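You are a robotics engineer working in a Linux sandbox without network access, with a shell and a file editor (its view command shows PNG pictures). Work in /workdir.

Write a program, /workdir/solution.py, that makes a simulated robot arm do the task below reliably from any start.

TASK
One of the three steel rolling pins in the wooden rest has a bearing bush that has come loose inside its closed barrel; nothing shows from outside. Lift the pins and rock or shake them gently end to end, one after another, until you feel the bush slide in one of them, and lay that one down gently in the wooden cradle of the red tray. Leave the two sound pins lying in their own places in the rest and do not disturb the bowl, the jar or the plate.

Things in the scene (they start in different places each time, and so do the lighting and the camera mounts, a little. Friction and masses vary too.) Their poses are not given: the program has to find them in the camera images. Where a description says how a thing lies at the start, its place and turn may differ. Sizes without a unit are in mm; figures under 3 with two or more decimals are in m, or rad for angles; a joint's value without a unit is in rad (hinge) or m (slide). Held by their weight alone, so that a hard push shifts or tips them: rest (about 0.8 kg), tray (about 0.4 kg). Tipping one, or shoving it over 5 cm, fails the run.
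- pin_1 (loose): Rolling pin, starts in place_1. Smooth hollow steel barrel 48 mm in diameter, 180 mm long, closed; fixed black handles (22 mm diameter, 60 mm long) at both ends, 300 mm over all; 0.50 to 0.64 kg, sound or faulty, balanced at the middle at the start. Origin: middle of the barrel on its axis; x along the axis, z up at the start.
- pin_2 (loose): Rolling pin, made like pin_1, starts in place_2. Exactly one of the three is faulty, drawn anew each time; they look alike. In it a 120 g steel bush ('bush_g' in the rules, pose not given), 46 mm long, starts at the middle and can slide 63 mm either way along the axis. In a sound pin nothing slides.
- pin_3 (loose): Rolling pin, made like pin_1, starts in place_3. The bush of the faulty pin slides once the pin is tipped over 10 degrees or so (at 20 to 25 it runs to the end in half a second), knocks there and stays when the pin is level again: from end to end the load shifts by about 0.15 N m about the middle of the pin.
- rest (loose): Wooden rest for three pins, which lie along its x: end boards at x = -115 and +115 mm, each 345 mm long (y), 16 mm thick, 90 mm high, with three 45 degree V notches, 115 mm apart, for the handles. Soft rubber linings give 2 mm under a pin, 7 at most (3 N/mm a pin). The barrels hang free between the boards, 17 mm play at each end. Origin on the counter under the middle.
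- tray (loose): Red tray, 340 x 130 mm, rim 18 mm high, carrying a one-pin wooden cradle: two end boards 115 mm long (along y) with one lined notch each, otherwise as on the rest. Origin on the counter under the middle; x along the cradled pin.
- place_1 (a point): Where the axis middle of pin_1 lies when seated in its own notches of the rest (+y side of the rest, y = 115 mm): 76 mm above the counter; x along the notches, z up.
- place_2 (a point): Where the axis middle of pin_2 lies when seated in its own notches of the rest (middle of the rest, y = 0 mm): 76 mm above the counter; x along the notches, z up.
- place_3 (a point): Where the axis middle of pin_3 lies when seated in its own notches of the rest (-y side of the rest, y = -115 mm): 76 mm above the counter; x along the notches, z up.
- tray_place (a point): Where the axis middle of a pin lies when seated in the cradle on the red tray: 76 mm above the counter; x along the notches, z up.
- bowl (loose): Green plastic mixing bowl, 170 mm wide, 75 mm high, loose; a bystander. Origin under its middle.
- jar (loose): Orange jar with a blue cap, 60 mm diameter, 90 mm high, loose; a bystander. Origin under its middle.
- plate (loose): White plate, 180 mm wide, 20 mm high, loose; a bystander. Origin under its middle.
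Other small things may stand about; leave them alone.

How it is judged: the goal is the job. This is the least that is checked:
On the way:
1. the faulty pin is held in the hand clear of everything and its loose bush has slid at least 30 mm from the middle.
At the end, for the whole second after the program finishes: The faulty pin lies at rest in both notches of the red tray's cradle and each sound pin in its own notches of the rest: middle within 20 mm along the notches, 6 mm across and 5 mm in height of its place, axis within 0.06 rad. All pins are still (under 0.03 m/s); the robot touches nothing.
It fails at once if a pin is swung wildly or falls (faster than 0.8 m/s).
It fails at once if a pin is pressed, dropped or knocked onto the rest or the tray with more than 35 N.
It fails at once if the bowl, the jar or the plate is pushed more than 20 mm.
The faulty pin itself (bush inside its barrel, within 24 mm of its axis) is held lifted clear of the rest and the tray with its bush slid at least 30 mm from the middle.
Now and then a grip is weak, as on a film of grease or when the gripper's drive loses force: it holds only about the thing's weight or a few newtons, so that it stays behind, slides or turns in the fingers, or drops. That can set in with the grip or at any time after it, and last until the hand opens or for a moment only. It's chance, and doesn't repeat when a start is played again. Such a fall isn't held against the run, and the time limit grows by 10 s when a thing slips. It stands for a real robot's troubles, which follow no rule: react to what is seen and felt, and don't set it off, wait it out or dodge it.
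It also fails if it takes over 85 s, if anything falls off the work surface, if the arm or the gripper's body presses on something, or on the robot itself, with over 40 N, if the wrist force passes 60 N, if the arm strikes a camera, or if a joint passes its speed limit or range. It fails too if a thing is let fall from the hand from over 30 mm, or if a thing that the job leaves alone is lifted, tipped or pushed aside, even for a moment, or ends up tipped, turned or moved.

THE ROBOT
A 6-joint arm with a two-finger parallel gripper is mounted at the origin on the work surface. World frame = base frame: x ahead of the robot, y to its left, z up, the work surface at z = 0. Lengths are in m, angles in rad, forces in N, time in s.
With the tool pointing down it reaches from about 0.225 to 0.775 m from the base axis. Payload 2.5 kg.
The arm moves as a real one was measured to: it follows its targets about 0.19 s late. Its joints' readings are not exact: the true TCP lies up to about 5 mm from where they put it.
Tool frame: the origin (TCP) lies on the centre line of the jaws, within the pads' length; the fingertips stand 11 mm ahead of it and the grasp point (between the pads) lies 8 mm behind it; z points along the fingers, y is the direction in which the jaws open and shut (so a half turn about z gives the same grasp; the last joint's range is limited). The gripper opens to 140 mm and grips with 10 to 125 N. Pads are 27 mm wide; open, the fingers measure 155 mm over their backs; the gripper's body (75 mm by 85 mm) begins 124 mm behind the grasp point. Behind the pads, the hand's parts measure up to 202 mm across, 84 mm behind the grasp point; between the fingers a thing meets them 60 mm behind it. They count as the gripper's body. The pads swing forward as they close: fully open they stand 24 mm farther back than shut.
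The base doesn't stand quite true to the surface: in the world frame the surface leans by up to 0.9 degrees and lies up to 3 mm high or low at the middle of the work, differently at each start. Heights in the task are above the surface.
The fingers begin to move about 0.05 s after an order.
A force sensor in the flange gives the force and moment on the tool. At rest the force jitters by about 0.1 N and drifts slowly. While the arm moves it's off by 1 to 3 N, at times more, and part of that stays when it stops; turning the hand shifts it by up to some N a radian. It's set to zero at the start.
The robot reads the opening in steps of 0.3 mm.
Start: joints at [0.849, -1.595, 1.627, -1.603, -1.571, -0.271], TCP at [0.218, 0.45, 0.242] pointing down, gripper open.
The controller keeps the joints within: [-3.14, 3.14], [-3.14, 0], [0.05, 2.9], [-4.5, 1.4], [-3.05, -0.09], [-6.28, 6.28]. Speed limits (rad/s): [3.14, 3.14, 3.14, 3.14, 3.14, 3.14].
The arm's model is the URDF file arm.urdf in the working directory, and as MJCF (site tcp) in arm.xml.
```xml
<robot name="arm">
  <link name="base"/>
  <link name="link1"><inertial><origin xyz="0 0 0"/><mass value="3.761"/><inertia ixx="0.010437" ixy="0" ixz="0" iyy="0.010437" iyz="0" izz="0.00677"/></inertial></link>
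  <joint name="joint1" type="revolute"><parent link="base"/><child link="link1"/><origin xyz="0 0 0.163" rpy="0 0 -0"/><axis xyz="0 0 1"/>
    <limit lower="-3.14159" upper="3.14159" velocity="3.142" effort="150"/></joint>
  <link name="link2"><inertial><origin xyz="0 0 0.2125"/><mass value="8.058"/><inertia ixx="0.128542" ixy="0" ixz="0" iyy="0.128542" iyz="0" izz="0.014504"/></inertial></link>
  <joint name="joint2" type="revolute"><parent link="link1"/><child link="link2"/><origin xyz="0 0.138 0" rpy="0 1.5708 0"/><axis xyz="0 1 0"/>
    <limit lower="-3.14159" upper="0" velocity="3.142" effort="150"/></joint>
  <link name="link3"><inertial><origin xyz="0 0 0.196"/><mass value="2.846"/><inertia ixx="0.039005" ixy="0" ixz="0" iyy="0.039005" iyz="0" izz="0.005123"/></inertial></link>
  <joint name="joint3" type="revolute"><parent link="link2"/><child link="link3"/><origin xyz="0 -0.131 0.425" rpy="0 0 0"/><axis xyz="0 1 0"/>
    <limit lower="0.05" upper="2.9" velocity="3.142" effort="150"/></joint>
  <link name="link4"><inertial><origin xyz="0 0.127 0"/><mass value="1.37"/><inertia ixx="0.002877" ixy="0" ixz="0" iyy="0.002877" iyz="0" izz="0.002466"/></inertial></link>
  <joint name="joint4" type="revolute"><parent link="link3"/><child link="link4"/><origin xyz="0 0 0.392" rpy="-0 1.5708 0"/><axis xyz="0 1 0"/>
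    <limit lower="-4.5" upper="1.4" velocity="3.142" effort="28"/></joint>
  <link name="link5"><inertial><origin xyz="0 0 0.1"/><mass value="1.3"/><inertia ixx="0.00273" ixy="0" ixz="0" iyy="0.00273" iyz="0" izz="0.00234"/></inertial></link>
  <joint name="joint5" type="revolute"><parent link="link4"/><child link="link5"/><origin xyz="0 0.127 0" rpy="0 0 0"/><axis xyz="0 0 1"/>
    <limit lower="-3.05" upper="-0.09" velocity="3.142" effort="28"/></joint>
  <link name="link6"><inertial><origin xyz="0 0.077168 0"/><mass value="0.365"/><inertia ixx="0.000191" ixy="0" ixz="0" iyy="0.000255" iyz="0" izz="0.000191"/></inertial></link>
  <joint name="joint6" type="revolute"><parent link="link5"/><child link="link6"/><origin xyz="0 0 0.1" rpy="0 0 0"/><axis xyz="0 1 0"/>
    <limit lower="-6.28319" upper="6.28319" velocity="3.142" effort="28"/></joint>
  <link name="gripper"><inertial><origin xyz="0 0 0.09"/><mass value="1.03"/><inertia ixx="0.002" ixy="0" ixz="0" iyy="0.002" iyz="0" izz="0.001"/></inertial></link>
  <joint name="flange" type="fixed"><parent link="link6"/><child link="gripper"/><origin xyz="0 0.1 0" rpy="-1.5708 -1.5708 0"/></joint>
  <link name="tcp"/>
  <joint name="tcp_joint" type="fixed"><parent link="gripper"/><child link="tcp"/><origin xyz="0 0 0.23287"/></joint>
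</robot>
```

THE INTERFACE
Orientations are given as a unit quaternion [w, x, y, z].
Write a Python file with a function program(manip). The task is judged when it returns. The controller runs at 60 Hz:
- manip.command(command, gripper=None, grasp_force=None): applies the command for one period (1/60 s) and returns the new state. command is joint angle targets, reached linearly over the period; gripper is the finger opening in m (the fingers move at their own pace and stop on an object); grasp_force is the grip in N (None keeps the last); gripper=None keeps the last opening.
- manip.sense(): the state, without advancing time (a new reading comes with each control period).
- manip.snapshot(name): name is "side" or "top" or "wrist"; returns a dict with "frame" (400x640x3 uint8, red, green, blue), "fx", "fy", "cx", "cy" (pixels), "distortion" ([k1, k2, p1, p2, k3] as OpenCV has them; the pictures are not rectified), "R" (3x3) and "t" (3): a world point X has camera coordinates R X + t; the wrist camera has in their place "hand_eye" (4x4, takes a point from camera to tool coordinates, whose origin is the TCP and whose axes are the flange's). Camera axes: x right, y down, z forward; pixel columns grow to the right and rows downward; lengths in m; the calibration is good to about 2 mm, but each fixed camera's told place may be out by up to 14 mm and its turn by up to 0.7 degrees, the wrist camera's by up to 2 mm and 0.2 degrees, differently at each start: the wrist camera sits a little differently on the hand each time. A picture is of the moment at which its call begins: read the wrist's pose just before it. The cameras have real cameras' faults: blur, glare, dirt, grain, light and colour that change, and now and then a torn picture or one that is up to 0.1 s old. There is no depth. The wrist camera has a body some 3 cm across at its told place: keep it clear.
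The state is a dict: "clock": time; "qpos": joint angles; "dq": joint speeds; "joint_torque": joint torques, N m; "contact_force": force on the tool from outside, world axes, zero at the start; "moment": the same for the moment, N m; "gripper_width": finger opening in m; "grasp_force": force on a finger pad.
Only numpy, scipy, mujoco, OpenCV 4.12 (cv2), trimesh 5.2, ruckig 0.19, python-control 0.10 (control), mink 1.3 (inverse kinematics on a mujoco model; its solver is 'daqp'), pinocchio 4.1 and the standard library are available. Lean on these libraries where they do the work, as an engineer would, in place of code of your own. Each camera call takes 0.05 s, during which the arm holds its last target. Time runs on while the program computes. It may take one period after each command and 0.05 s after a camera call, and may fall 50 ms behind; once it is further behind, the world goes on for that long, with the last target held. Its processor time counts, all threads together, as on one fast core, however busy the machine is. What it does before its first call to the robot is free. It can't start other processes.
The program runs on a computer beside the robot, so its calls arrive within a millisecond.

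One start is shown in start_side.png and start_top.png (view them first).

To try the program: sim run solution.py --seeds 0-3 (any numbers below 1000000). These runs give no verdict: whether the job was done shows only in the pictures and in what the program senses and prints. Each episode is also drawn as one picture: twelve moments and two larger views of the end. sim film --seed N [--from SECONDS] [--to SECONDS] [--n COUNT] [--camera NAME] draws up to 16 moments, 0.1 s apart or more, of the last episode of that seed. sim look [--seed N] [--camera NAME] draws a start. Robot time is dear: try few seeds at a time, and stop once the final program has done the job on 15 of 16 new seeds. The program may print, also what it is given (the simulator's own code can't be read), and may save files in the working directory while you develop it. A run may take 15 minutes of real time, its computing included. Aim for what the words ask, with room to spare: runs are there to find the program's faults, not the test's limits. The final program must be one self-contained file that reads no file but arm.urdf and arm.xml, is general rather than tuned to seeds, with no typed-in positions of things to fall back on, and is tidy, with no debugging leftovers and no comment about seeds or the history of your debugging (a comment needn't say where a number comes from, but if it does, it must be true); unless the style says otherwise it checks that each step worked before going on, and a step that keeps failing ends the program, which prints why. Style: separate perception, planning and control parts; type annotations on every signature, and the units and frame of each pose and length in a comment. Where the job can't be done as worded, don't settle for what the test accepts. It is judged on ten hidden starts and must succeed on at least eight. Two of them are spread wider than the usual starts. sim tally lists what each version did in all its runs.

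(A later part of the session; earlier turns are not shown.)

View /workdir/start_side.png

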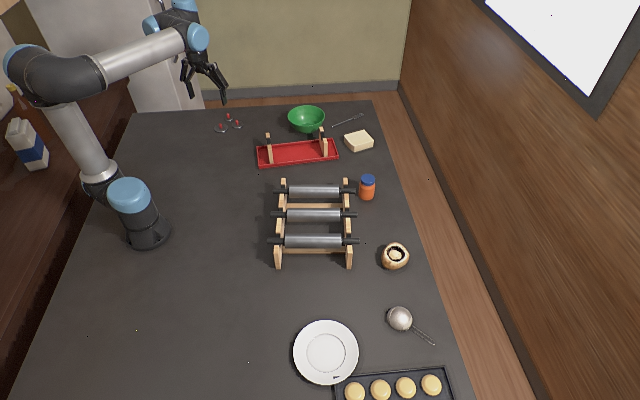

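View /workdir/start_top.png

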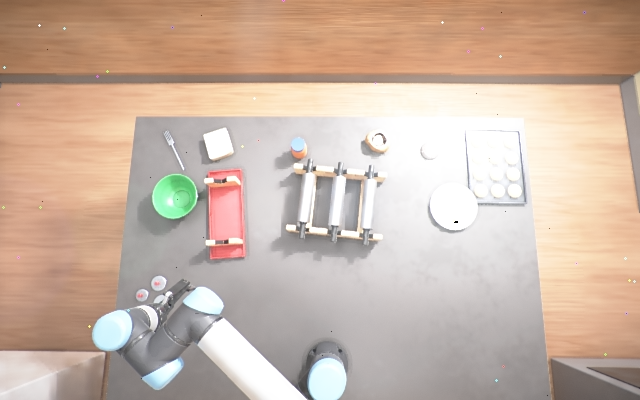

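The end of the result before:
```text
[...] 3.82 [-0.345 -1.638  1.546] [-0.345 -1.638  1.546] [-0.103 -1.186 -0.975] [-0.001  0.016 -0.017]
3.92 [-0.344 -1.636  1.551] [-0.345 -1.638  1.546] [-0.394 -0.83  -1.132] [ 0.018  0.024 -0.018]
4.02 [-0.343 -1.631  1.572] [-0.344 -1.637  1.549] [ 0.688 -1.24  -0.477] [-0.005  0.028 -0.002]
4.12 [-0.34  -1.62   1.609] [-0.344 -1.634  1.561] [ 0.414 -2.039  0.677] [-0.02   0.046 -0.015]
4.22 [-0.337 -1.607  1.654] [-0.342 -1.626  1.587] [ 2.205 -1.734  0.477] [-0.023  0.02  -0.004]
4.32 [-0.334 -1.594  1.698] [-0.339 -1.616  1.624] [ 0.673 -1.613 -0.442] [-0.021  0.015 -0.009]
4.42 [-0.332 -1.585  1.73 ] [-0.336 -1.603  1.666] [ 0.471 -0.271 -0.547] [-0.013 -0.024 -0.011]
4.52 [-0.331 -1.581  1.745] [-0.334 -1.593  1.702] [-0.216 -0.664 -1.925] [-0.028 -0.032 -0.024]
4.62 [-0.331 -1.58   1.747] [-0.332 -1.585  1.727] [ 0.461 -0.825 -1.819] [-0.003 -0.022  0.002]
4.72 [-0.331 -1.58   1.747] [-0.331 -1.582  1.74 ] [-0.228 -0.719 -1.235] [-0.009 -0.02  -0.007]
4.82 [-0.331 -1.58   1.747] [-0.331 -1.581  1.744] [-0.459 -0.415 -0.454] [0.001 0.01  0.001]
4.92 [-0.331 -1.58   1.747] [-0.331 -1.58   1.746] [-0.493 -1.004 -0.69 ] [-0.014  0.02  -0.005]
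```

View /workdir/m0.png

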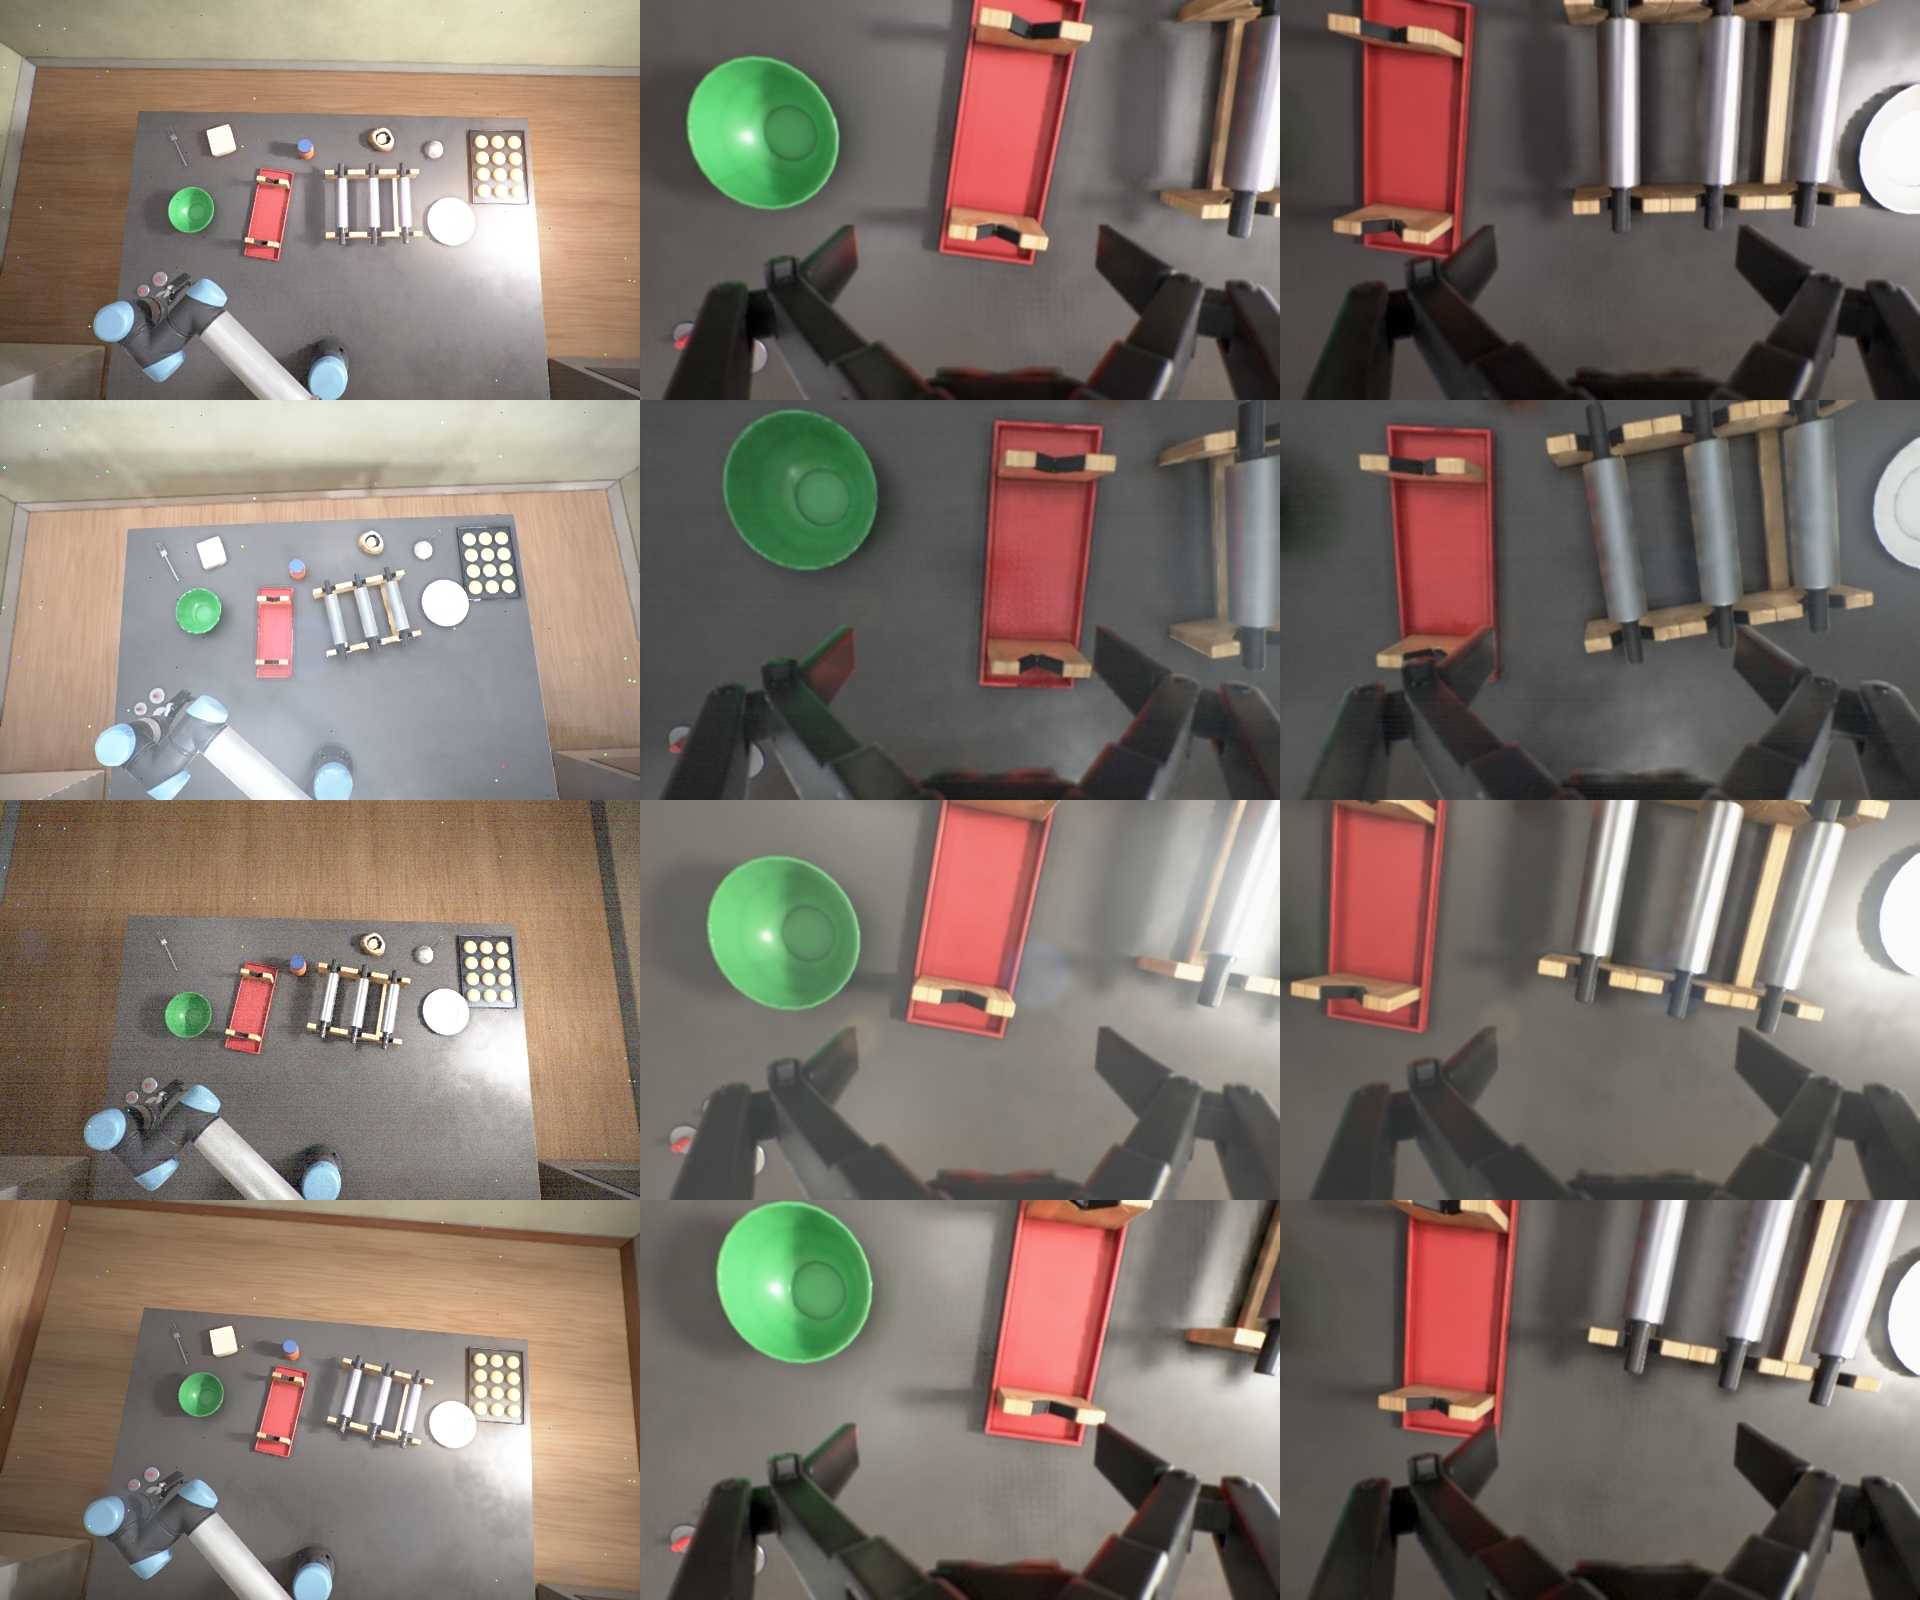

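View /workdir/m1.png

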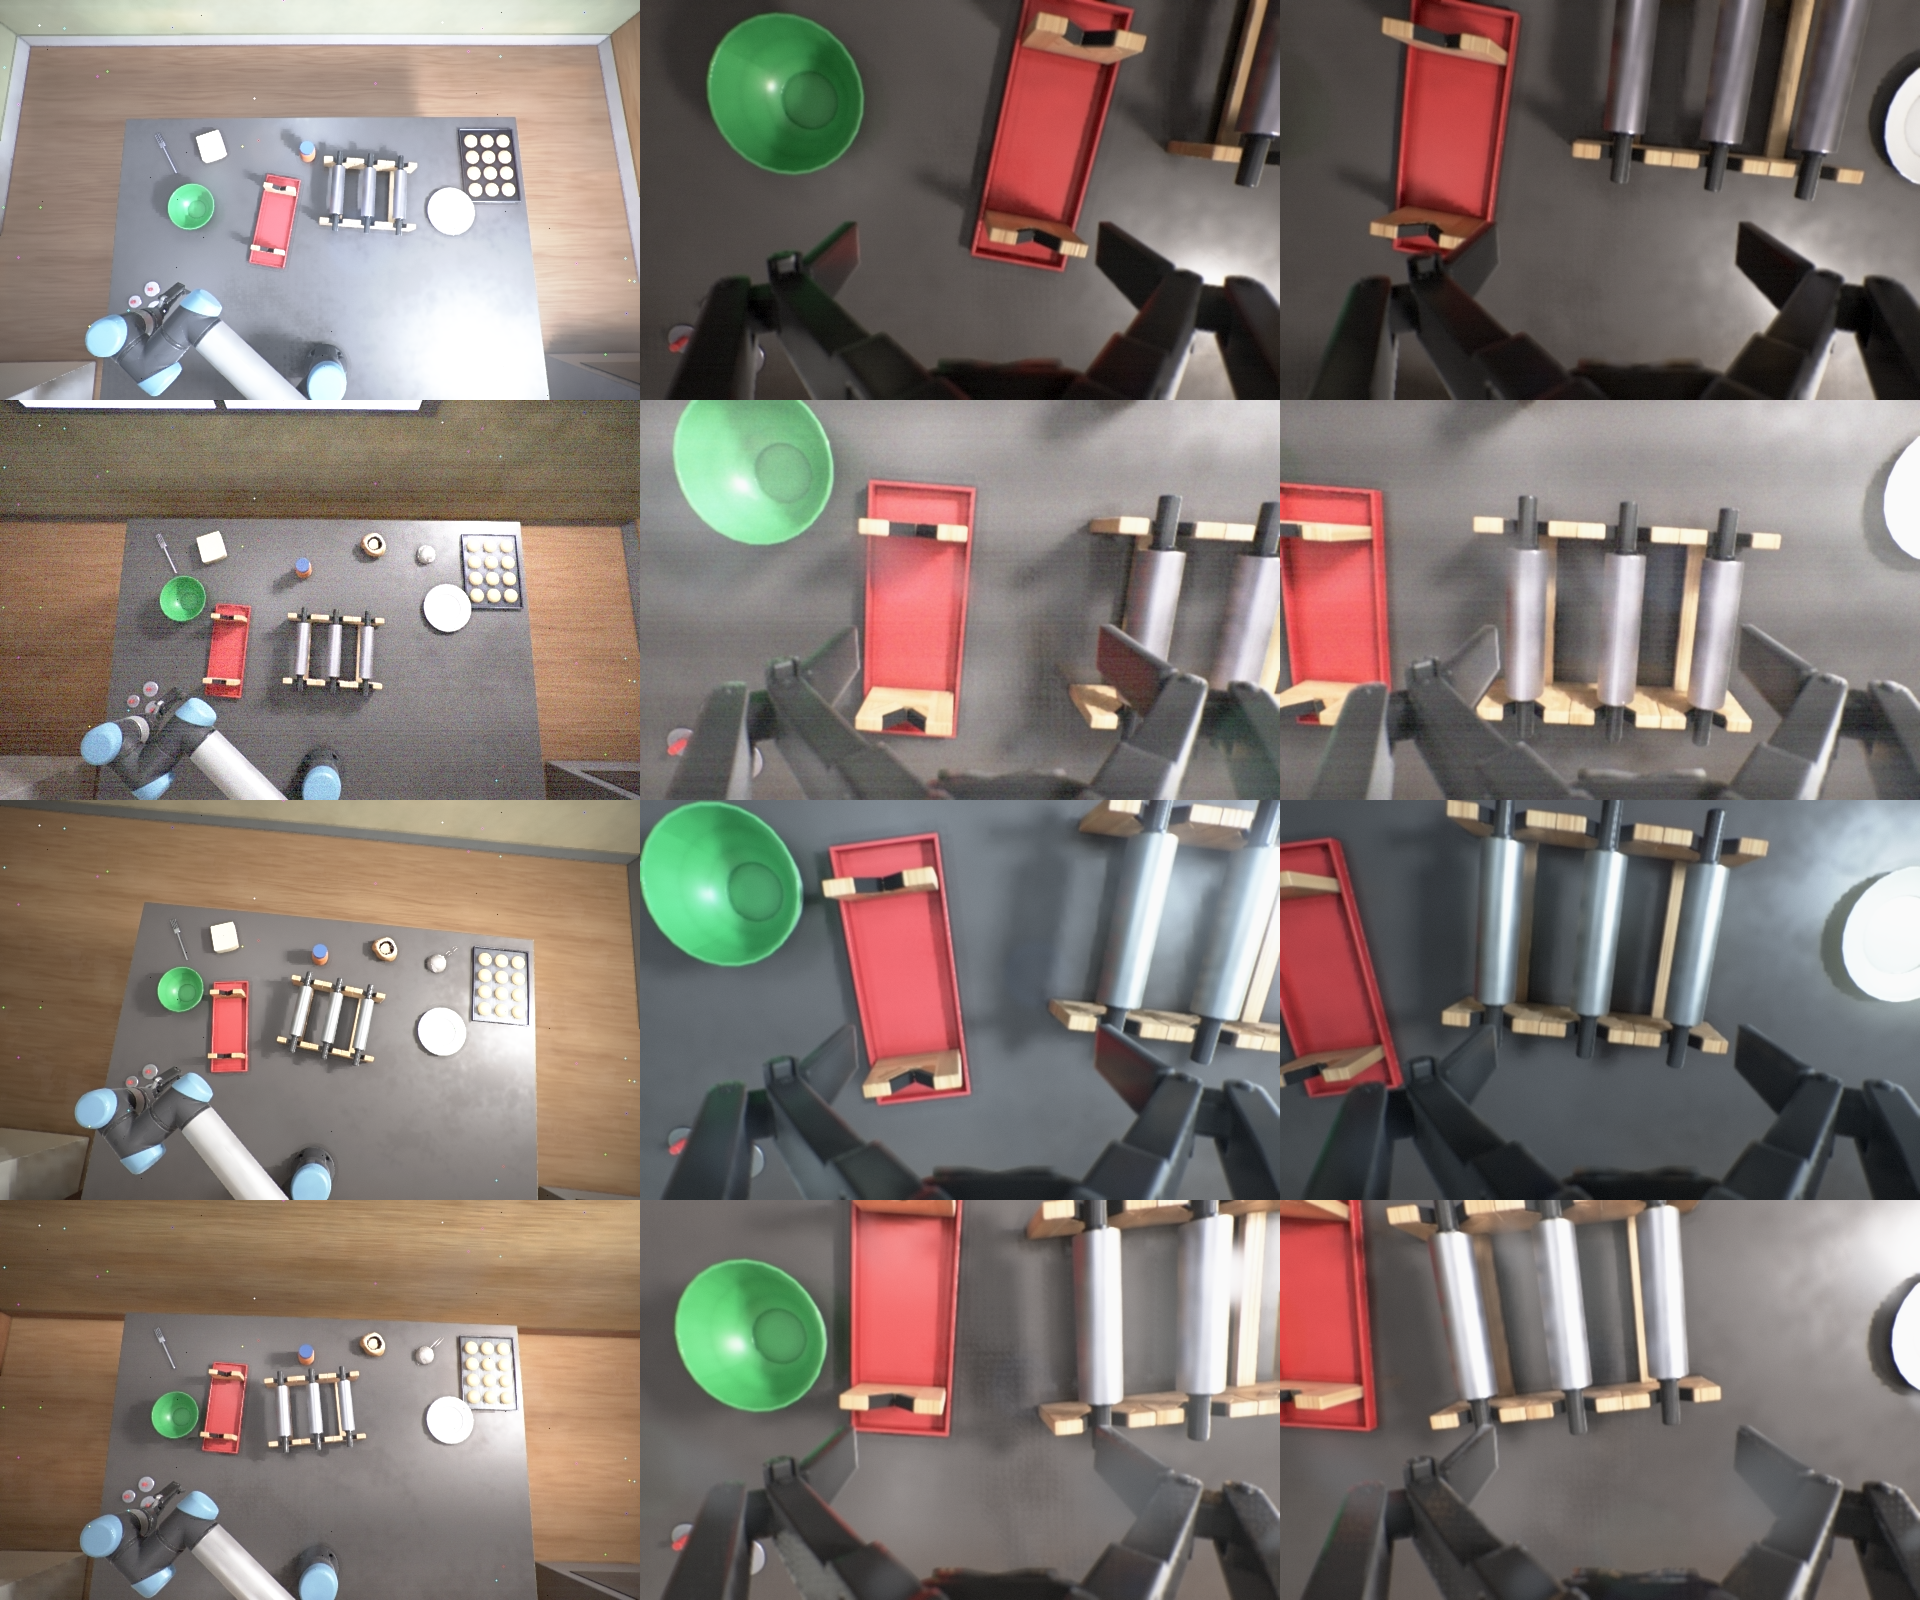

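```bash
cd /workdir; cat > dev/head.py <<'E'
"""Find the rolling pin with the loose bush by rocking the pins, and lay it in the tray's cradle.

Units: m, rad, N, N m, s and, in pictures, pixels (px). A "pose" is a 4x4 homogeneous matrix,
given in the world (robot base) frame unless its comment names another. A pin's frame has its
origin in the middle of the barrel and x along the axis; the frames of the rest and the tray
lie on the counter under their middles, with x along the pins they carry.
"""
from __future__ import annotations

from collections import deque
from dataclasses import dataclass
from typing import Any, Callable, Iterator, Sequence

import cv2
import mink
import mujoco
import numpy as np
import ruckig
from scipy.spatial.transform import Rotation

Array = np.ndarray

# ======================================================================================
# The things' shapes (m, each in the thing's own frame) and shared geometry
# ======================================================================================

BARREL_RADIUS, BARREL_HALF = 0.024, 0.090
HANDLE_RADIUS, PIN_HALF = 0.011, 0.150
BOARD_X, BOARD_HALF_THICK, BOARD_TOP = 0.115, 0.008, 0.090
NOTCH_PITCH, NOTCH_HALF = 0.115, 0.0276
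SEAT_HEIGHT = 0.076
REST_NOTCHES = (NOTCH_PITCH, 0.0, -NOTCH_PITCH)  # y of the three places
TRAY_HALF_X, TRAY_HALF_Y, TRAY_RIM = 0.170, 0.065, 0.018


class StepFailed(Exception):
    """A step did not work, and trying again has not helped or is not safe."""


def make_pose(position: Sequence[float], yaw: float = 0.0, pitch: float = 0.0) -> Array:
    """Pose at `position` (m), turned by `yaw` about z and then by `pitch` about its own y (rad)."""
    cy, sy, cp, sp = np.cos(yaw), np.sin(yaw), np.cos(pitch), np.sin(pitch)
    return np.array([[cy * cp, -sy, cy * sp, position[0]],
                     [sy * cp, cy, sy * sp, position[1]],
                     [-sp, 0.0, cp, position[2]],
                     [0.0, 0.0, 0.0, 1.0]])


def coordinates(pose: Array) -> Array:
    """[x, y, z (m), yaw, pitch (rad)] of a pose, as make_pose takes them; roll is dropped."""
    axis = pose[:3, 0]
    return np.r_[pose[:3, 3], np.arctan2(axis[1], axis[0]), -np.arcsin(np.clip(axis[2], -1, 1))]


def transform(pose: Array, points: Array) -> Array:
    """Points (..., 3; m) of the pose's own frame, in the frame that the pose is given in."""
    return points @ pose[:3, :3].T + pose[:3, 3]


def raised(pose: Array, height: float) -> Array:
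    """The pose moved by `height` (m) along world z."""
    return make_pose((0.0, 0.0, height)) @ pose


E
cat > dev/perc.py <<'E'
# ======================================================================================
# Perception: a template search for a first guess, then a 3-D model fitted to the edges
# ======================================================================================

# Weights on (red, green, blue) under which a material stands out from what is round it.
BRIGHT = np.array([1.0, 1.0, 1.0], np.float32) / 3
WOOD = np.array([0.2, 1.3, -1.1], np.float32)
RED = np.array([1.0, -1.0, 0.0], np.float32)
YELLOW = np.array([0.0, 1.0, -1.0], np.float32)

# Where the opened hand shows in the wrist picture (px).
OPEN_HAND = np.array([(0, 400), (55, 275), (120, 250), (222, 215), (224, 280), (205, 305),
                      (290, 362), (410, 362), (465, 305), (447, 280), (449, 215), (550, 255),
                      (640, 280), (640, 400)], np.int32)


@dataclass
class View:
    """One picture with its camera."""
    image: Array       # rows x columns x (red, green, blue), float32
    usable: Array      # rows x columns, 0 where the hand is in the way
    matrix: Array      # 3x3 camera matrix, px
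    distortion: Array  # k1, k2, p1, p2, k3
    camera: Array      # camera pose, in the frame in which things are to be measured

    def project(self, points: Array) -> Array:
        """Pixels (..., 2) of points (..., 3; m, in the view's frame)."""
        local = (points - self.camera[:3, 3]) @ self.camera[:3, :3]
        depth = np.maximum(local[..., 2], 1e-3)
        x, y = np.clip(local[..., 0] / depth, -1.2, 1.2), np.clip(local[..., 1] / depth, -1.2, 1.2)
        k1, k2, p1, p2, k3 = self.distortion
        r2 = x * x + y * y
        radial = 1 + r2 * (k1 + r2 * (k2 + r2 * k3))
        u = x * radial + 2 * p1 * x * y + p2 * (r2 + 2 * x * x)
        v = y * radial + 2 * p2 * x * y + p1 * (r2 + 2 * y * y)
        return np.stack([u, v], -1) * self.matrix[[0, 1], [0, 1]] + self.matrix[:2, 2]

    def sample(self, pixels: Array) -> tuple[Array, Array]:
        """Colours at a 2-D array of pixels, and whether each of them is in sight."""
        where = pixels.astype(np.float32)
        return (cv2.remap(self.image, where, None, cv2.INTER_LINEAR, borderMode=cv2.BORDER_REPLICATE),
                cv2.remap(self.usable, where, None, cv2.INTER_NEAREST) > 0)


def make_view(shot: dict[str, Any], tool: Array | None = None, hand: Array | None = None) -> View:
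    """View from a snapshot. The wrist camera needs the tool's pose and the hand's outline (px)."""
    if tool is None:
        camera = np.eye(4)
        camera[:3, :3] = np.transpose(shot["R"])
        camera[:3, 3] = -camera[:3, :3] @ shot["t"]
    else:
        camera = tool @ shot["hand_eye"]
    usable = np.ones(shot["frame"].shape[:2], np.uint8)
    if hand is not None:
        cv2.fillPoly(usable, [hand], 0)
    image = cv2.GaussianBlur(cv2.medianBlur(shot["frame"], 3).astype(np.float32), (0, 0), 0.7)
    matrix = np.array([[shot["fx"], 0, shot["cx"]], [0, shot["fy"], shot["cy"]], [0, 0, 1.0]])
    return View(image, usable, matrix, np.asarray(shot["distortion"], float), camera)


@dataclass(frozen=True)
class Pattern:
    """How a thing looks from above: boxes (x, y, half x, half y in m, value) for each colour."""
    height: float                 # m above the counter at which the boxes lie
    half: tuple[float, float]     # m, half size of the pattern
    layers: list[tuple[Array, list[tuple[float, float, float, float, float]]]]


def board_tops(notches: Sequence[float]) -> list[tuple[float, float, float, float]]:
    """The wooden top faces between the notches: x, y, half x, half y (m, holder's frame)."""
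    ends = [min(notches) - NOTCH_PITCH / 2, max(notches) + NOTCH_PITCH / 2]
    cuts = sorted(ends + [y + side * NOTCH_HALF for y in notches for side in (-1, 1)])
    return [(x, (low + high) / 2, BOARD_HALF_THICK, (high - low) / 2)
            for x in (-BOARD_X, BOARD_X) for low, high in zip(cuts[::2], cuts[1::2])]


def pin_boxes(y: float) -> list[tuple[float, float, float, float, float]]:
    """Dark handles and bright barrel of a pin that lies along x at `y` (m)."""
    return [(0.0, y, PIN_HALF, HANDLE_RADIUS, -1.0), (0.0, y, BARREL_HALF, BARREL_RADIUS, 1.0)]


REST_PATTERN = Pattern(0.085, (0.17, 0.19), [
    (YELLOW, [(*top, 1.0) for top in board_tops(REST_NOTCHES)]),
    (BRIGHT, [(*top, 1.0) for top in board_tops(REST_NOTCHES)]
     + [box for y in REST_NOTCHES for box in pin_boxes(y)])])
TRAY_PATTERN = Pattern(TRAY_RIM, (0.20, 0.095), [(RED, [(0.0, 0.0, TRAY_HALF_X, TRAY_HALF_Y, 1.0)])])


def search(view: View, pattern: Pattern, centre: Sequence[float], reach: float, yaws: Array,
           cell: float) -> tuple[Array, float]:
    """Best match of a pattern within `reach` (m) of `centre` (world x, y), on a grid of `cell` m.

    Returns the pose on the counter under the match, and the correlation (1 is perfect).
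    """
    nx, ny = (int(half / cell) for half in pattern.half)
    x, y = np.meshgrid(np.arange(-nx, nx + 1) * cell, np.arange(-ny, ny + 1) * cell)
    templates = []
    for _, boxes in pattern.layers:
        template = np.zeros(x.shape, np.float32)
        for bx, by, hx, hy, value in boxes:
            cover = (np.clip((hx - abs(x - bx)) / cell + 0.5, 0, 1)
                     * np.clip((hy - abs(y - by)) / cell + 0.5, 0, 1))
            template += cover * (value - template)
        templates.append(template)

    steps = int(reach / cell)
    radius = int(np.hypot(nx + steps, ny + steps)) + 1
    x, y = np.meshgrid(*2 * [np.arange(-radius, radius + 1) * cell])
    plane = np.dstack([x + centre[0], y + centre[1], np.full(x.shape, pattern.height)])
    overhead, _ = view.sample(view.project(plane))
    layers = [overhead @ colour for colour, _ in pattern.layers]

    best_pose, best_score = np.eye(4), -1.0
    size = (2 * (nx + steps) + 1, 2 * (ny + steps) + 1)
    for yaw in yaws:
        frame = make_pose((centre[0], centre[1], 0.0), yaw)
        warp = np.c_[frame[:2, :2], radius - frame[:2, :2] @ (nx + steps, ny + steps)]
        scores = np.mean([cv2.matchTemplate(cv2.warpAffine(layer, warp, size, flags=cv2.WARP_INVERSE_MAP
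                                                           | cv2.INTER_LINEAR),
                                            template, cv2.TM_CCOEFF_NORMED)
                          for layer, template in zip(layers, templates)], axis=0)
        _, score, _, (column, row) = cv2.minMaxLoc(scores)
        if score > best_score:
            best_score = score
            best_pose = frame @ make_pose(((column - steps) * cell, (row - steps) * cell, 0.0))
    return best_pose, best_score


@dataclass
class Edges:
    """Short pieces of a thing's outline (m, in the thing's frame)."""
    middle: Array    # n x 3
    along: Array     # n x 3, from the middle of a piece to its end
    outward: Array   # n x 3, away from the thing
    colour: Array    # n x 3, weights under which the inside is brighter than the outside
    signed: Array    # n, False where it may as well be darker


def collect(pieces: list[tuple[Any, Any, Any, Array, bool]]) -> Edges:
    """Edges from a list of (middle, along, outward, colour, signed)."""
    return Edges(*(np.array(column) for column in zip(*pieces)))


def rectangle_pieces(box: Sequence[float], z: float, colour: Array,
                     length: float) -> list[tuple[Any, Any, Any, Array, bool]]:
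    """The sides of a level box (x, y, half x, half y) at height `z`, cut into about `length` (m)."""
    pieces = []
    middle, half = np.array([box[0], box[1], z]), box[2:4]
    for across, along in ((0, 1), (1, 0)):
        count = max(1, round(2 * half[along] / length))
        step = np.eye(3)[along] * half[along] / count
        for out in (np.eye(3)[across], -np.eye(3)[across]):
            pieces += [(middle + out * half[across] + (2 * i + 1 - count) * step, 0.6 * step, out,
                        colour, True) for i in range(count)]
    return pieces


def board_pieces(notches: Sequence[float]) -> list[tuple[Any, Any, Any, Array, bool]]:
    """Outline of the top faces of a holder's two boards."""
    return [piece for top in board_tops(notches) for piece in rectangle_pieces(top, BOARD_TOP, WOOD, 0.03)]


REST_EDGES = collect(board_pieces(REST_NOTCHES))
TRAY_EDGES = collect(board_pieces((0.0,))
                     + rectangle_pieces((0.0, 0.0, TRAY_HALF_X, TRAY_HALF_Y), TRAY_RIM, RED, 0.045))


def pin_edges(eye: Array) -> Edges:
    """Outline of a pin as seen from `eye` (m, pin frame)."""
    facing, distance = np.arctan2(eye[2], eye[1]), np.hypot(eye[1], eye[2])
    axis = np.array([1.0, 0.0, 0.0])
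    pieces = []
    for radius, stations, end, turns, colour in (
            (BARREL_RADIUS, (0.012, 0.034, 0.056, 0.078), BARREL_HALF, (-0.9, -0.3, 0.0, 0.3, 0.9), BRIGHT),
            (HANDLE_RADIUS, (0.100, 0.131, 0.142), PIN_HALF, (-0.4, 0.4), -BRIGHT)):
        graze = np.arccos(min(radius / distance, 1.0))
        for side in (-1, 1):
            for angle in (facing - graze, facing + graze):
                out = np.array([0.0, np.cos(angle), np.sin(angle)])
                pieces += [(side * x * axis + radius * out, 0.25 * radius * axis, out, colour,
                            radius == HANDLE_RADIUS) for x in stations]
            for angle in facing + np.array(turns):
                out = np.array([0.0, np.cos(angle), np.sin(angle)])
                pieces.append((side * end * axis + radius * out, 0.002 * np.cross(axis, out),
                               side * axis, colour, True))
    return collect(pieces)


def find_edges(view: View, edges: Edges, pose: Array, window: int) -> tuple[Array, Array, Array, Array]:
    """Look across each piece, `window` px either way, for the picture's edge.

    Returns the pixel found, the direction across, a weight (0..1) and whether the piece is in sight.
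    """
    middle, tip, outside = (view.project(transform(pose, edges.middle + offset))
                            for offset in (0.0, edges.along, 0.002 * edges.outward))
    along = tip - middle
    across = along[:, ::-1] * (1, -1) / (np.linalg.norm(along, axis=1, keepdims=True) + 1e-9)
    across *= np.where(np.sum(across * (outside - middle), axis=1, keepdims=True) < 0, -1, 1)
    offsets = np.arange(-window - 2, window + 3)
    pixels = (middle[:, None, None] + np.linspace(-1, 1, 5)[:, None, None] * along[:, None, None]
              + offsets[:, None] * across[:, None, None])
    colours, seen = view.sample(pixels.reshape(len(middle), -1, 2))
    profile = np.einsum("nawc,nc->nw", colours.reshape(*pixels.shape[:3], 3), edges.colour) / 5
    slope = (profile[:, :-2] - profile[:, 2:]) / 2
    slope = np.where(edges.signed[:, None], slope, abs(slope))
    is_peak = (slope[:, 1:-1] >= slope[:, :-2]) & (slope[:, 1:-1] >= slope[:, 2:])
    nearness = np.exp(-0.5 * (offsets[2:-2] / window) ** 2)
    rows, peak = np.arange(len(middle)), np.argmax(is_peak * slope[:, 1:-1] * nearness, axis=1)
    before, top, after = (slope[rows, peak + i] for i in range(3))
    shift = peak - window + np.clip(0.5 * (after - before) / (2 * top - before - after + 1e-6), -0.5, 0.5)
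    in_sight = seen.all(axis=1)
    weight = np.clip((top - 1.0) / 6.0, 0, 1) * is_peak[rows, peak] * in_sight
    return middle + shift[:, None] * across, across, weight, in_sight


def fit(view: View, outline: Callable[[Array], Edges], guess: Array, spread: Sequence[float],
        windows: Sequence[int]) -> tuple[Array, float]:
    """Fit a thing's pose (view's frame) to the picture's edges by reweighted Gauss-Newton steps.

    `outline` gives the edges for a camera place in the thing's frame; `spread` is how far each
    of the guess's coordinates (m, rad) is likely to be out. Returns the pose and the share of
    the outline that the picture bears out.
    """
    start = coordinates(guess)
    values, stiffness = start.copy(), np.diag(np.power(spread, -2.0))
    for window in windows:
        pose = make_pose(values[:3], *values[3:])
        edges = outline(transform(np.linalg.inv(pose), view.camera[:3, 3]))
        found, across, weight, in_sight = find_edges(view, edges, pose, window)
        trials = values + np.vstack([np.zeros(5), 1e-4 * np.eye(5)])
        moved = np.array([transform(make_pose(v[:3], *v[3:]), edges.middle) for v in trials])
        errors = np.sum((view.project(moved) - found) * across, axis=2)
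        jacobian, step = (errors[1:] - errors[0]).T / 1e-4, np.zeros(5)
        for scale in np.geomspace(window, max(window / 4, 0.7), 5):
            trust = weight / (1 + ((errors[0] + jacobian @ step) / scale) ** 2)
            step = -np.linalg.solve(jacobian.T @ (trust[:, None] * jacobian) + stiffness,
                                    jacobian.T @ (trust * errors[0]) + stiffness @ (values - start))
        values = values + step
    agreeing = (weight > 0.1) & (abs(errors[0] + jacobian @ step) < 1.5)
    return make_pose(values[:3], *values[3:]), agreeing.sum() / max(in_sight.sum(), len(weight) / 3)


E
cat > dev/t1.py <<'E'
import pickle,time,sys
exec(open('dev/head.py').read()+open('dev/perc.py').read())
cv2.setNumThreads(1)
np.set_printoptions(precision=4,suppress=True,linewidth=200)
def draw(im,v,e,pose,c):
    for a,b in zip(v.project(transform(pose,e.middle-e.along)),v.project(transform(pose,e.middle+e.along))):
        cv2.line(im,tuple(((a+.5)*2*16-8).astype(int)),tuple(((b+.5)*2*16-8).astype(int)),c,1,cv2.LINE_AA,4)
ims=[]
for i in range(1,9):
    D=pickle.load(open(f'data/a{i}.pkl','rb'))[0]
    top=make_view(D[0]); t=time.time()
    yaws=np.radians(np.arange(-90,90,5))
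    rest,s1=search(top,REST_PATTERN,(.5,0),.45,yaws,.007); tray,s2=search(top,TRAY_PATTERN,(.5,0),.55,yaws,.008)
    print(i,'top',coordinates(rest),round(s1,2),coordinates(tray),round(s2,2),round(time.time()-t,2))
    for k,pat,E,g in ((2,TRAY_PATTERN,TRAY_EDGES,tray),(3,TRAY_PATTERN,TRAY_EDGES,tray),(3,REST_PATTERN,REST_EDGES,rest),(4,REST_PATTERN,REST_EDGES,rest)):
        v=make_view(D[k],D[k]['T'],OPEN_HAND); t=time.time()
        g2,s=search(v,pat,g[:2,3],.045,coordinates(g)[3]+np.radians(np.arange(-6,7,2)),.003)
        p,q=fit(v,lambda e:E,g2,(.01,.01,.005,.05,.003),(7,5,3,3))
        print('   ',k,coordinates(g2),round(s,2),coordinates(p),round(q,2),round(time.time()-t,3))
        im=cv2.resize(D[k]['frame'][...,::-1],None,fx=2,fy=2); draw(im,v,E,p,(255,0,0))
        if E is REST_EDGES:
            for y in REST_NOTCHES:
                pl=p@make_pose((0,y,SEAT_HEIGHT)); pp,q=fit(v,pin_edges,pl,(.01,.01,.005,.05,.02),(7,5,3,3))
                print('        pin',coordinates(np.linalg.inv(pl)@pp),round(q,2))
                draw(im,v,pin_edges(transform(np.linalg.inv(pp),v.camera[:3,3])),pp,(0,255,0))
        ims.append(im)
cv2.imwrite('m.png',np.vstack([np.hstack([ims[4*i][:720,300:1000],ims[4*i+2][:720,300:1200]]) for i in (1,5)]))
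E
python dev/t1.py
```

View /workdir/m.png

```text
1 top [ 0.57  -0.161  0.     0.    -0.   ] 0.59 [ 0.5355  0.2218  0.     -0.0873 -0.    ] 0.87 0.07
    2 [ 0.5812  0.2252  0.     -0.1222 -0.    ] 0.72 [ 0.5797  0.2243  0.0038 -0.1452 -0.    ] 0.67 0.013
    3 [ 0.5809  0.2222  0.     -0.1222 -0.    ] 0.72 [ 0.5832  0.2136  0.0132 -0.1472  0.0003] 0.43 0.011
    3 [ 0.5728 -0.1549  0.      0.0349 -0.    ] 0.46 [ 0.5711 -0.1564 -0.0051  0.0275 -0.0002] 0.85 0.02
        pin [ 0.0003 -0.0001  0.0005 -0.0017 -0.0021] 0.81
        pin [ 0.0002 -0.001   0.0005 -0.0033 -0.0045] 0.69
        pin [ 0.0003  0.0044 -0.      0.0165 -0.0078] 0.56
    4 [ 0.5729 -0.1579  0.      0.0349 -0.    ] 0.43 [ 0.5726 -0.1571 -0.0022  0.0275 -0.0001] 0.75 0.02
        pin [-0.0007  0.0003 -0.0018 -0.0024 -0.0065] 0.78
        pin [ 0.0033  0.0006 -0.0012 -0.0074 -0.0004] 0.68
        pin [-0.0007 -0.0001 -0.0012 -0.0116 -0.003 ] 0.83
2 top [ 0.5369 -0.1285  0.      0.1745 -0.    ] 0.63 [ 0.4863  0.21    0.     -0.0873 -0.    ] 0.9 0.06
    2 [ 0.4973  0.1914  0.     -0.0524 -0.    ] 0.86 [ 0.4984  0.1912  0.0032 -0.0422  0.0016] 0.89 0.009
    3 [ 0.5063  0.1909  0.     -0.0524 -0.    ] 0.78 [ 0.4985  0.1899  0.0046 -0.0527  0.0007] 0.96 0.009
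    3 [ 0.547  -0.1511  0.      0.1745 -0.    ] 0.62 [ 0.5477 -0.1528  0.0015  0.1727 -0.0001] 0.87 0.02
        pin [ 0.0002  0.0006 -0.0006 -0.0007 -0.0038] 0.92
        pin [ 0.0003  0.0005  0.0003  0.0057 -0.0035] 0.91
        pin [ 0.0004  0.0014  0.0005  0.0115 -0.0054] 0.86
    4 [ 0.5475 -0.1541  0.      0.1745 -0.    ] 0.56 [ 0.5479 -0.1527  0.0019  0.1714  0.0002] 0.79 0.02
        pin [ 0.0003  0.0002 -0.0001 -0.0003 -0.005 ] 0.87
        pin [ 0.0007 -0.0003 -0.0022  0.0059  0.0037] 0.9
        pin [ 0.0007  0.001   0.0001  0.0092 -0.0003] 0.9
3 top [ 0.5977 -0.131   0.     -0.1745 -0.    ] 0.65 [ 0.5894  0.2767  0.     -0.1745 -0.    ] 0.86 0.06
    2 [ 0.5755  0.2669  0.     -0.1745 -0.    ] 0.8 [ 0.579   0.2657  0.0069 -0.1861  0.0007] 0.92 0.01
    3 [ 0.575   0.264   0.     -0.1745 -0.    ] 0.73 [ 0.5797  0.2557  0.0094 -0.1981  0.001 ] 0.62 0.01
    3 [ 0.5873 -0.1383  0.     -0.1745 -0.    ] 0.45 [ 0.5856 -0.1379 -0.0034 -0.172  -0.0001] 0.86 0.02
        pin [-0.0002  0.     -0.0007 -0.0003  0.0001] 0.85
        pin [-0.0003 -0.0005  0.      0.0029 -0.0046] 0.83
        pin [-0.0003  0.0031 -0.0003 -0.0024  0.0026] 0.73
    4 [ 0.5868 -0.1412  0.     -0.1745 -0.    ] 0.37 [ 0.5858 -0.1375 -0.0032 -0.1695 -0.0002] 0.75 0.019
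        pin [-0.0001 -0.0002 -0.0014 -0.0038 -0.0016] 0.89
        pin [-0.0005 -0.0013 -0.0017  0.0003 -0.0054] 0.61
        pin [-0.0001 -0.0013 -0.0011 -0.0025 -0.    ] 0.68
4 top [ 0.6087 -0.1898  0.     -0.1745 -0.    ] 0.65 [ 0.5552  0.1718  0.     -0.0873 -0.    ] 0.87 0.06
    2 [ 0.5611  0.1711  0.     -0.1222 -0.    ] 0.79 [ 0.5669  0.1705  0.008  -0.1349  0.0007] 0.85 0.01
    3 [ 0.5606  0.1679  0.     -0.1571 -0.    ] 0.72 [ 0.567   0.165   0.0072 -0.151   0.0003] 0.55 0.01
    3 [ 0.6219 -0.2012  0.     -0.1745 -0.    ] 0.36 [ 0.6219 -0.1976  0.0017 -0.1739  0.0001] 0.9 0.019
        pin [-0.0004  0.0007  0.0002  0.0015  0.0033] 0.75
        pin [-0.0001  0.0003 -0.0005  0.0067  0.0007] 0.6
        pin [0.0003 0.0003 0.0005 0.0043 0.0016] 0.89
    4 [ 0.6224 -0.1983  0.     -0.1745 -0.    ] 0.31 [ 0.6226 -0.1977  0.0045 -0.1733  0.0002] 0.88 0.02
        pin [-0.0002  0.0009 -0.0005  0.0026 -0.0012] 0.78
        pin [-0.0004  0.002  -0.0001  0.0069  0.0011] 0.78
        pin [-0.0002  0.     -0.0021  0.0066 -0.0026] 0.78
5 top [ 0.6051 -0.1638  0.     -0.0873 -0.    ] 0.44 [ 0.5241  0.1826  0.     -0.1745 -0.    ] 0.87 0.06
    2 [ 0.5265  0.1791  0.     -0.1745 -0.    ] 0.75 [ 0.5289  0.1795  0.0025 -0.1919  0.0007] 0.88 0.01
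    3 [ 0.5323  0.1778  0.     -0.2094 -0.    ] 0.74 [ 0.5298  0.1766  0.004  -0.1995 -0.0005] 0.46 0.011
    3 [ 0.6195 -0.1711  0.     -0.0873 -0.    ] 0.36 [ 0.6186 -0.1707 -0.0056 -0.0941 -0.0002] 0.85 0.02
        pin [ 0.0002 -0.0002 -0.     -0.0017 -0.0013] 0.88
        pin [ 0.0005 -0.0009  0.0005  0.0009 -0.007 ] 0.89
        pin [ 0.001   0.006  -0.0013  0.042  -0.0015] 0.56
    4 [ 0.6195 -0.1711  0.     -0.0873 -0.    ] 0.34 [ 0.6188 -0.1707 -0.0051 -0.0929 -0.0002] 0.82 0.019
        pin [ 0.0007 -0.0001  0.0016 -0.0013 -0.0047] 0.88
        pin [ 0.0004  0.      0.0014 -0.0004  0.0009] 0.9
        pin [ 0.     -0.0043 -0.002  -0.0183 -0.0107] 0.86
6 top [ 0.4184 -0.0491  0.     -0.0873 -0.    ] 0.61 [ 0.4177  0.3445  0.     -0.0873 -0.    ] 0.87 0.06
    2 [ 0.4302  0.3494  0.     -0.0873 -0.    ] 0.74 [ 0.4283  0.3486  0.0099 -0.0749  0.0012] 0.83 0.011
    3 [ 0.4512  0.3441  0.     -0.192  -0.    ] 0.62 [ 0.4522  0.3482  0.0013 -0.1448 -0.0001] 0.25 0.01
    3 [ 0.4247 -0.0434  0.     -0.0524 -0.    ] 0.52 [ 0.4252 -0.0434  0.008  -0.0568  0.0007] 0.69 0.019
        pin [ 0.0006 -0.001   0.0001 -0.0052  0.0061] 0.7
        pin [ 0.0006 -0.0008  0.0003  0.0013  0.0109] 0.67
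        pin [ 0.0005 -0.0012 -0.001   0.0037  0.0095] 0.78
    4 [ 0.4246 -0.0464  0.     -0.0524 -0.    ] 0.32 [ 0.4253 -0.0442  0.0041 -0.057  -0.0002] 0.55 0.02
        pin [ 0.      0.001  -0.0024 -0.003   0.0063] 0.77
        pin [ 0.0002 -0.0007 -0.0005  0.0005  0.0085] 0.69
        pin [-0.     -0.0018 -0.0032  0.0006  0.0086] 0.84
7 top [ 0.5336 -0.017   0.     -0.0873 -0.    ] 0.68 [ 0.4769  0.3615  0.      0.1745 -0.    ] 0.88 0.06
    2 [ 0.4769  0.3615  0.      0.1396 -0.    ] 0.81 [ 0.4789  0.3608  0.0069  0.1246 -0.0006] 0.91 0.009
    3 [ 0.4835  0.3561  0.      0.1047 -0.    ] 0.62 [ 0.4816  0.3566  0.0057  0.075  -0.0001] 0.54 0.01
    3 [ 0.5366 -0.0174  0.     -0.1222 -0.    ] 0.63 [ 0.5362 -0.0161  0.0008 -0.116   0.    ] 0.84 0.018
        pin [-0.0005 -0.0002  0.0003  0.0044  0.0012] 0.81
        pin [-0.0003 -0.0007 -0.0011  0.0014 -0.0035] 0.75
        pin [-0.0001 -0.0014 -0.0025 -0.0014  0.0001] 0.81
    4 [ 0.5366 -0.0174  0.     -0.1222 -0.    ] 0.51 [ 0.5369 -0.0155  0.0009 -0.1178 -0.    ] 0.84 0.021
        pin [-0.0008 -0.0044  0.0003  0.0464  0.0003] 0.57
        pin [-0.0004 -0.0012 -0.0005  0.0042 -0.0075] 0.82
        pin [ 0.     -0.0018 -0.0022  0.0023 -0.0069] 0.81
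8 top [ 0.5685  0.02    0.      0.0873 -0.    ] 0.7 [ 0.5712  0.3551  0.     -0.0873 -0.    ] 0.88 0.06
    2 [ 0.5715  0.3611  0.     -0.0524 -0.    ] 0.83 [ 0.5767  0.3599  0.0054 -0.0587  0.0005] 0.86 0.009
    3 [ 0.5709  0.3492  0.     -0.0524 -0.    ] 0.54 [ 0.5754  0.3501  0.0009 -0.0608  0.0008] 0.93 0.009
    3 [ 0.5681  0.023   0.      0.1222 -0.    ] 0.59 [0.5669 0.0227 0.0002 0.1064 0.0001] 0.8 0.019
        pin [-0.0005  0.0048  0.0018  0.0444 -0.004 ] 0.5
        pin [-0.0002  0.0005 -0.      0.0007 -0.0022] 0.83
        pin [ 0.      0.0004 -0.0003  0.0025 -0.0011] 0.86
    4 [ 0.5678  0.026   0.      0.1222 -0.    ] 0.47 [ 0.5672  0.0207 -0.0004  0.1034 -0.    ] 0.68 0.021
        pin [-0.0004  0.0029  0.0006 -0.0014  0.0014] 0.86
        pin [ 0.0001  0.0026  0.0009 -0.0003 -0.005 ] 0.86
        pin [ 0.0007  0.0025  0.0007  0.0049 -0.0004] 0.86
```

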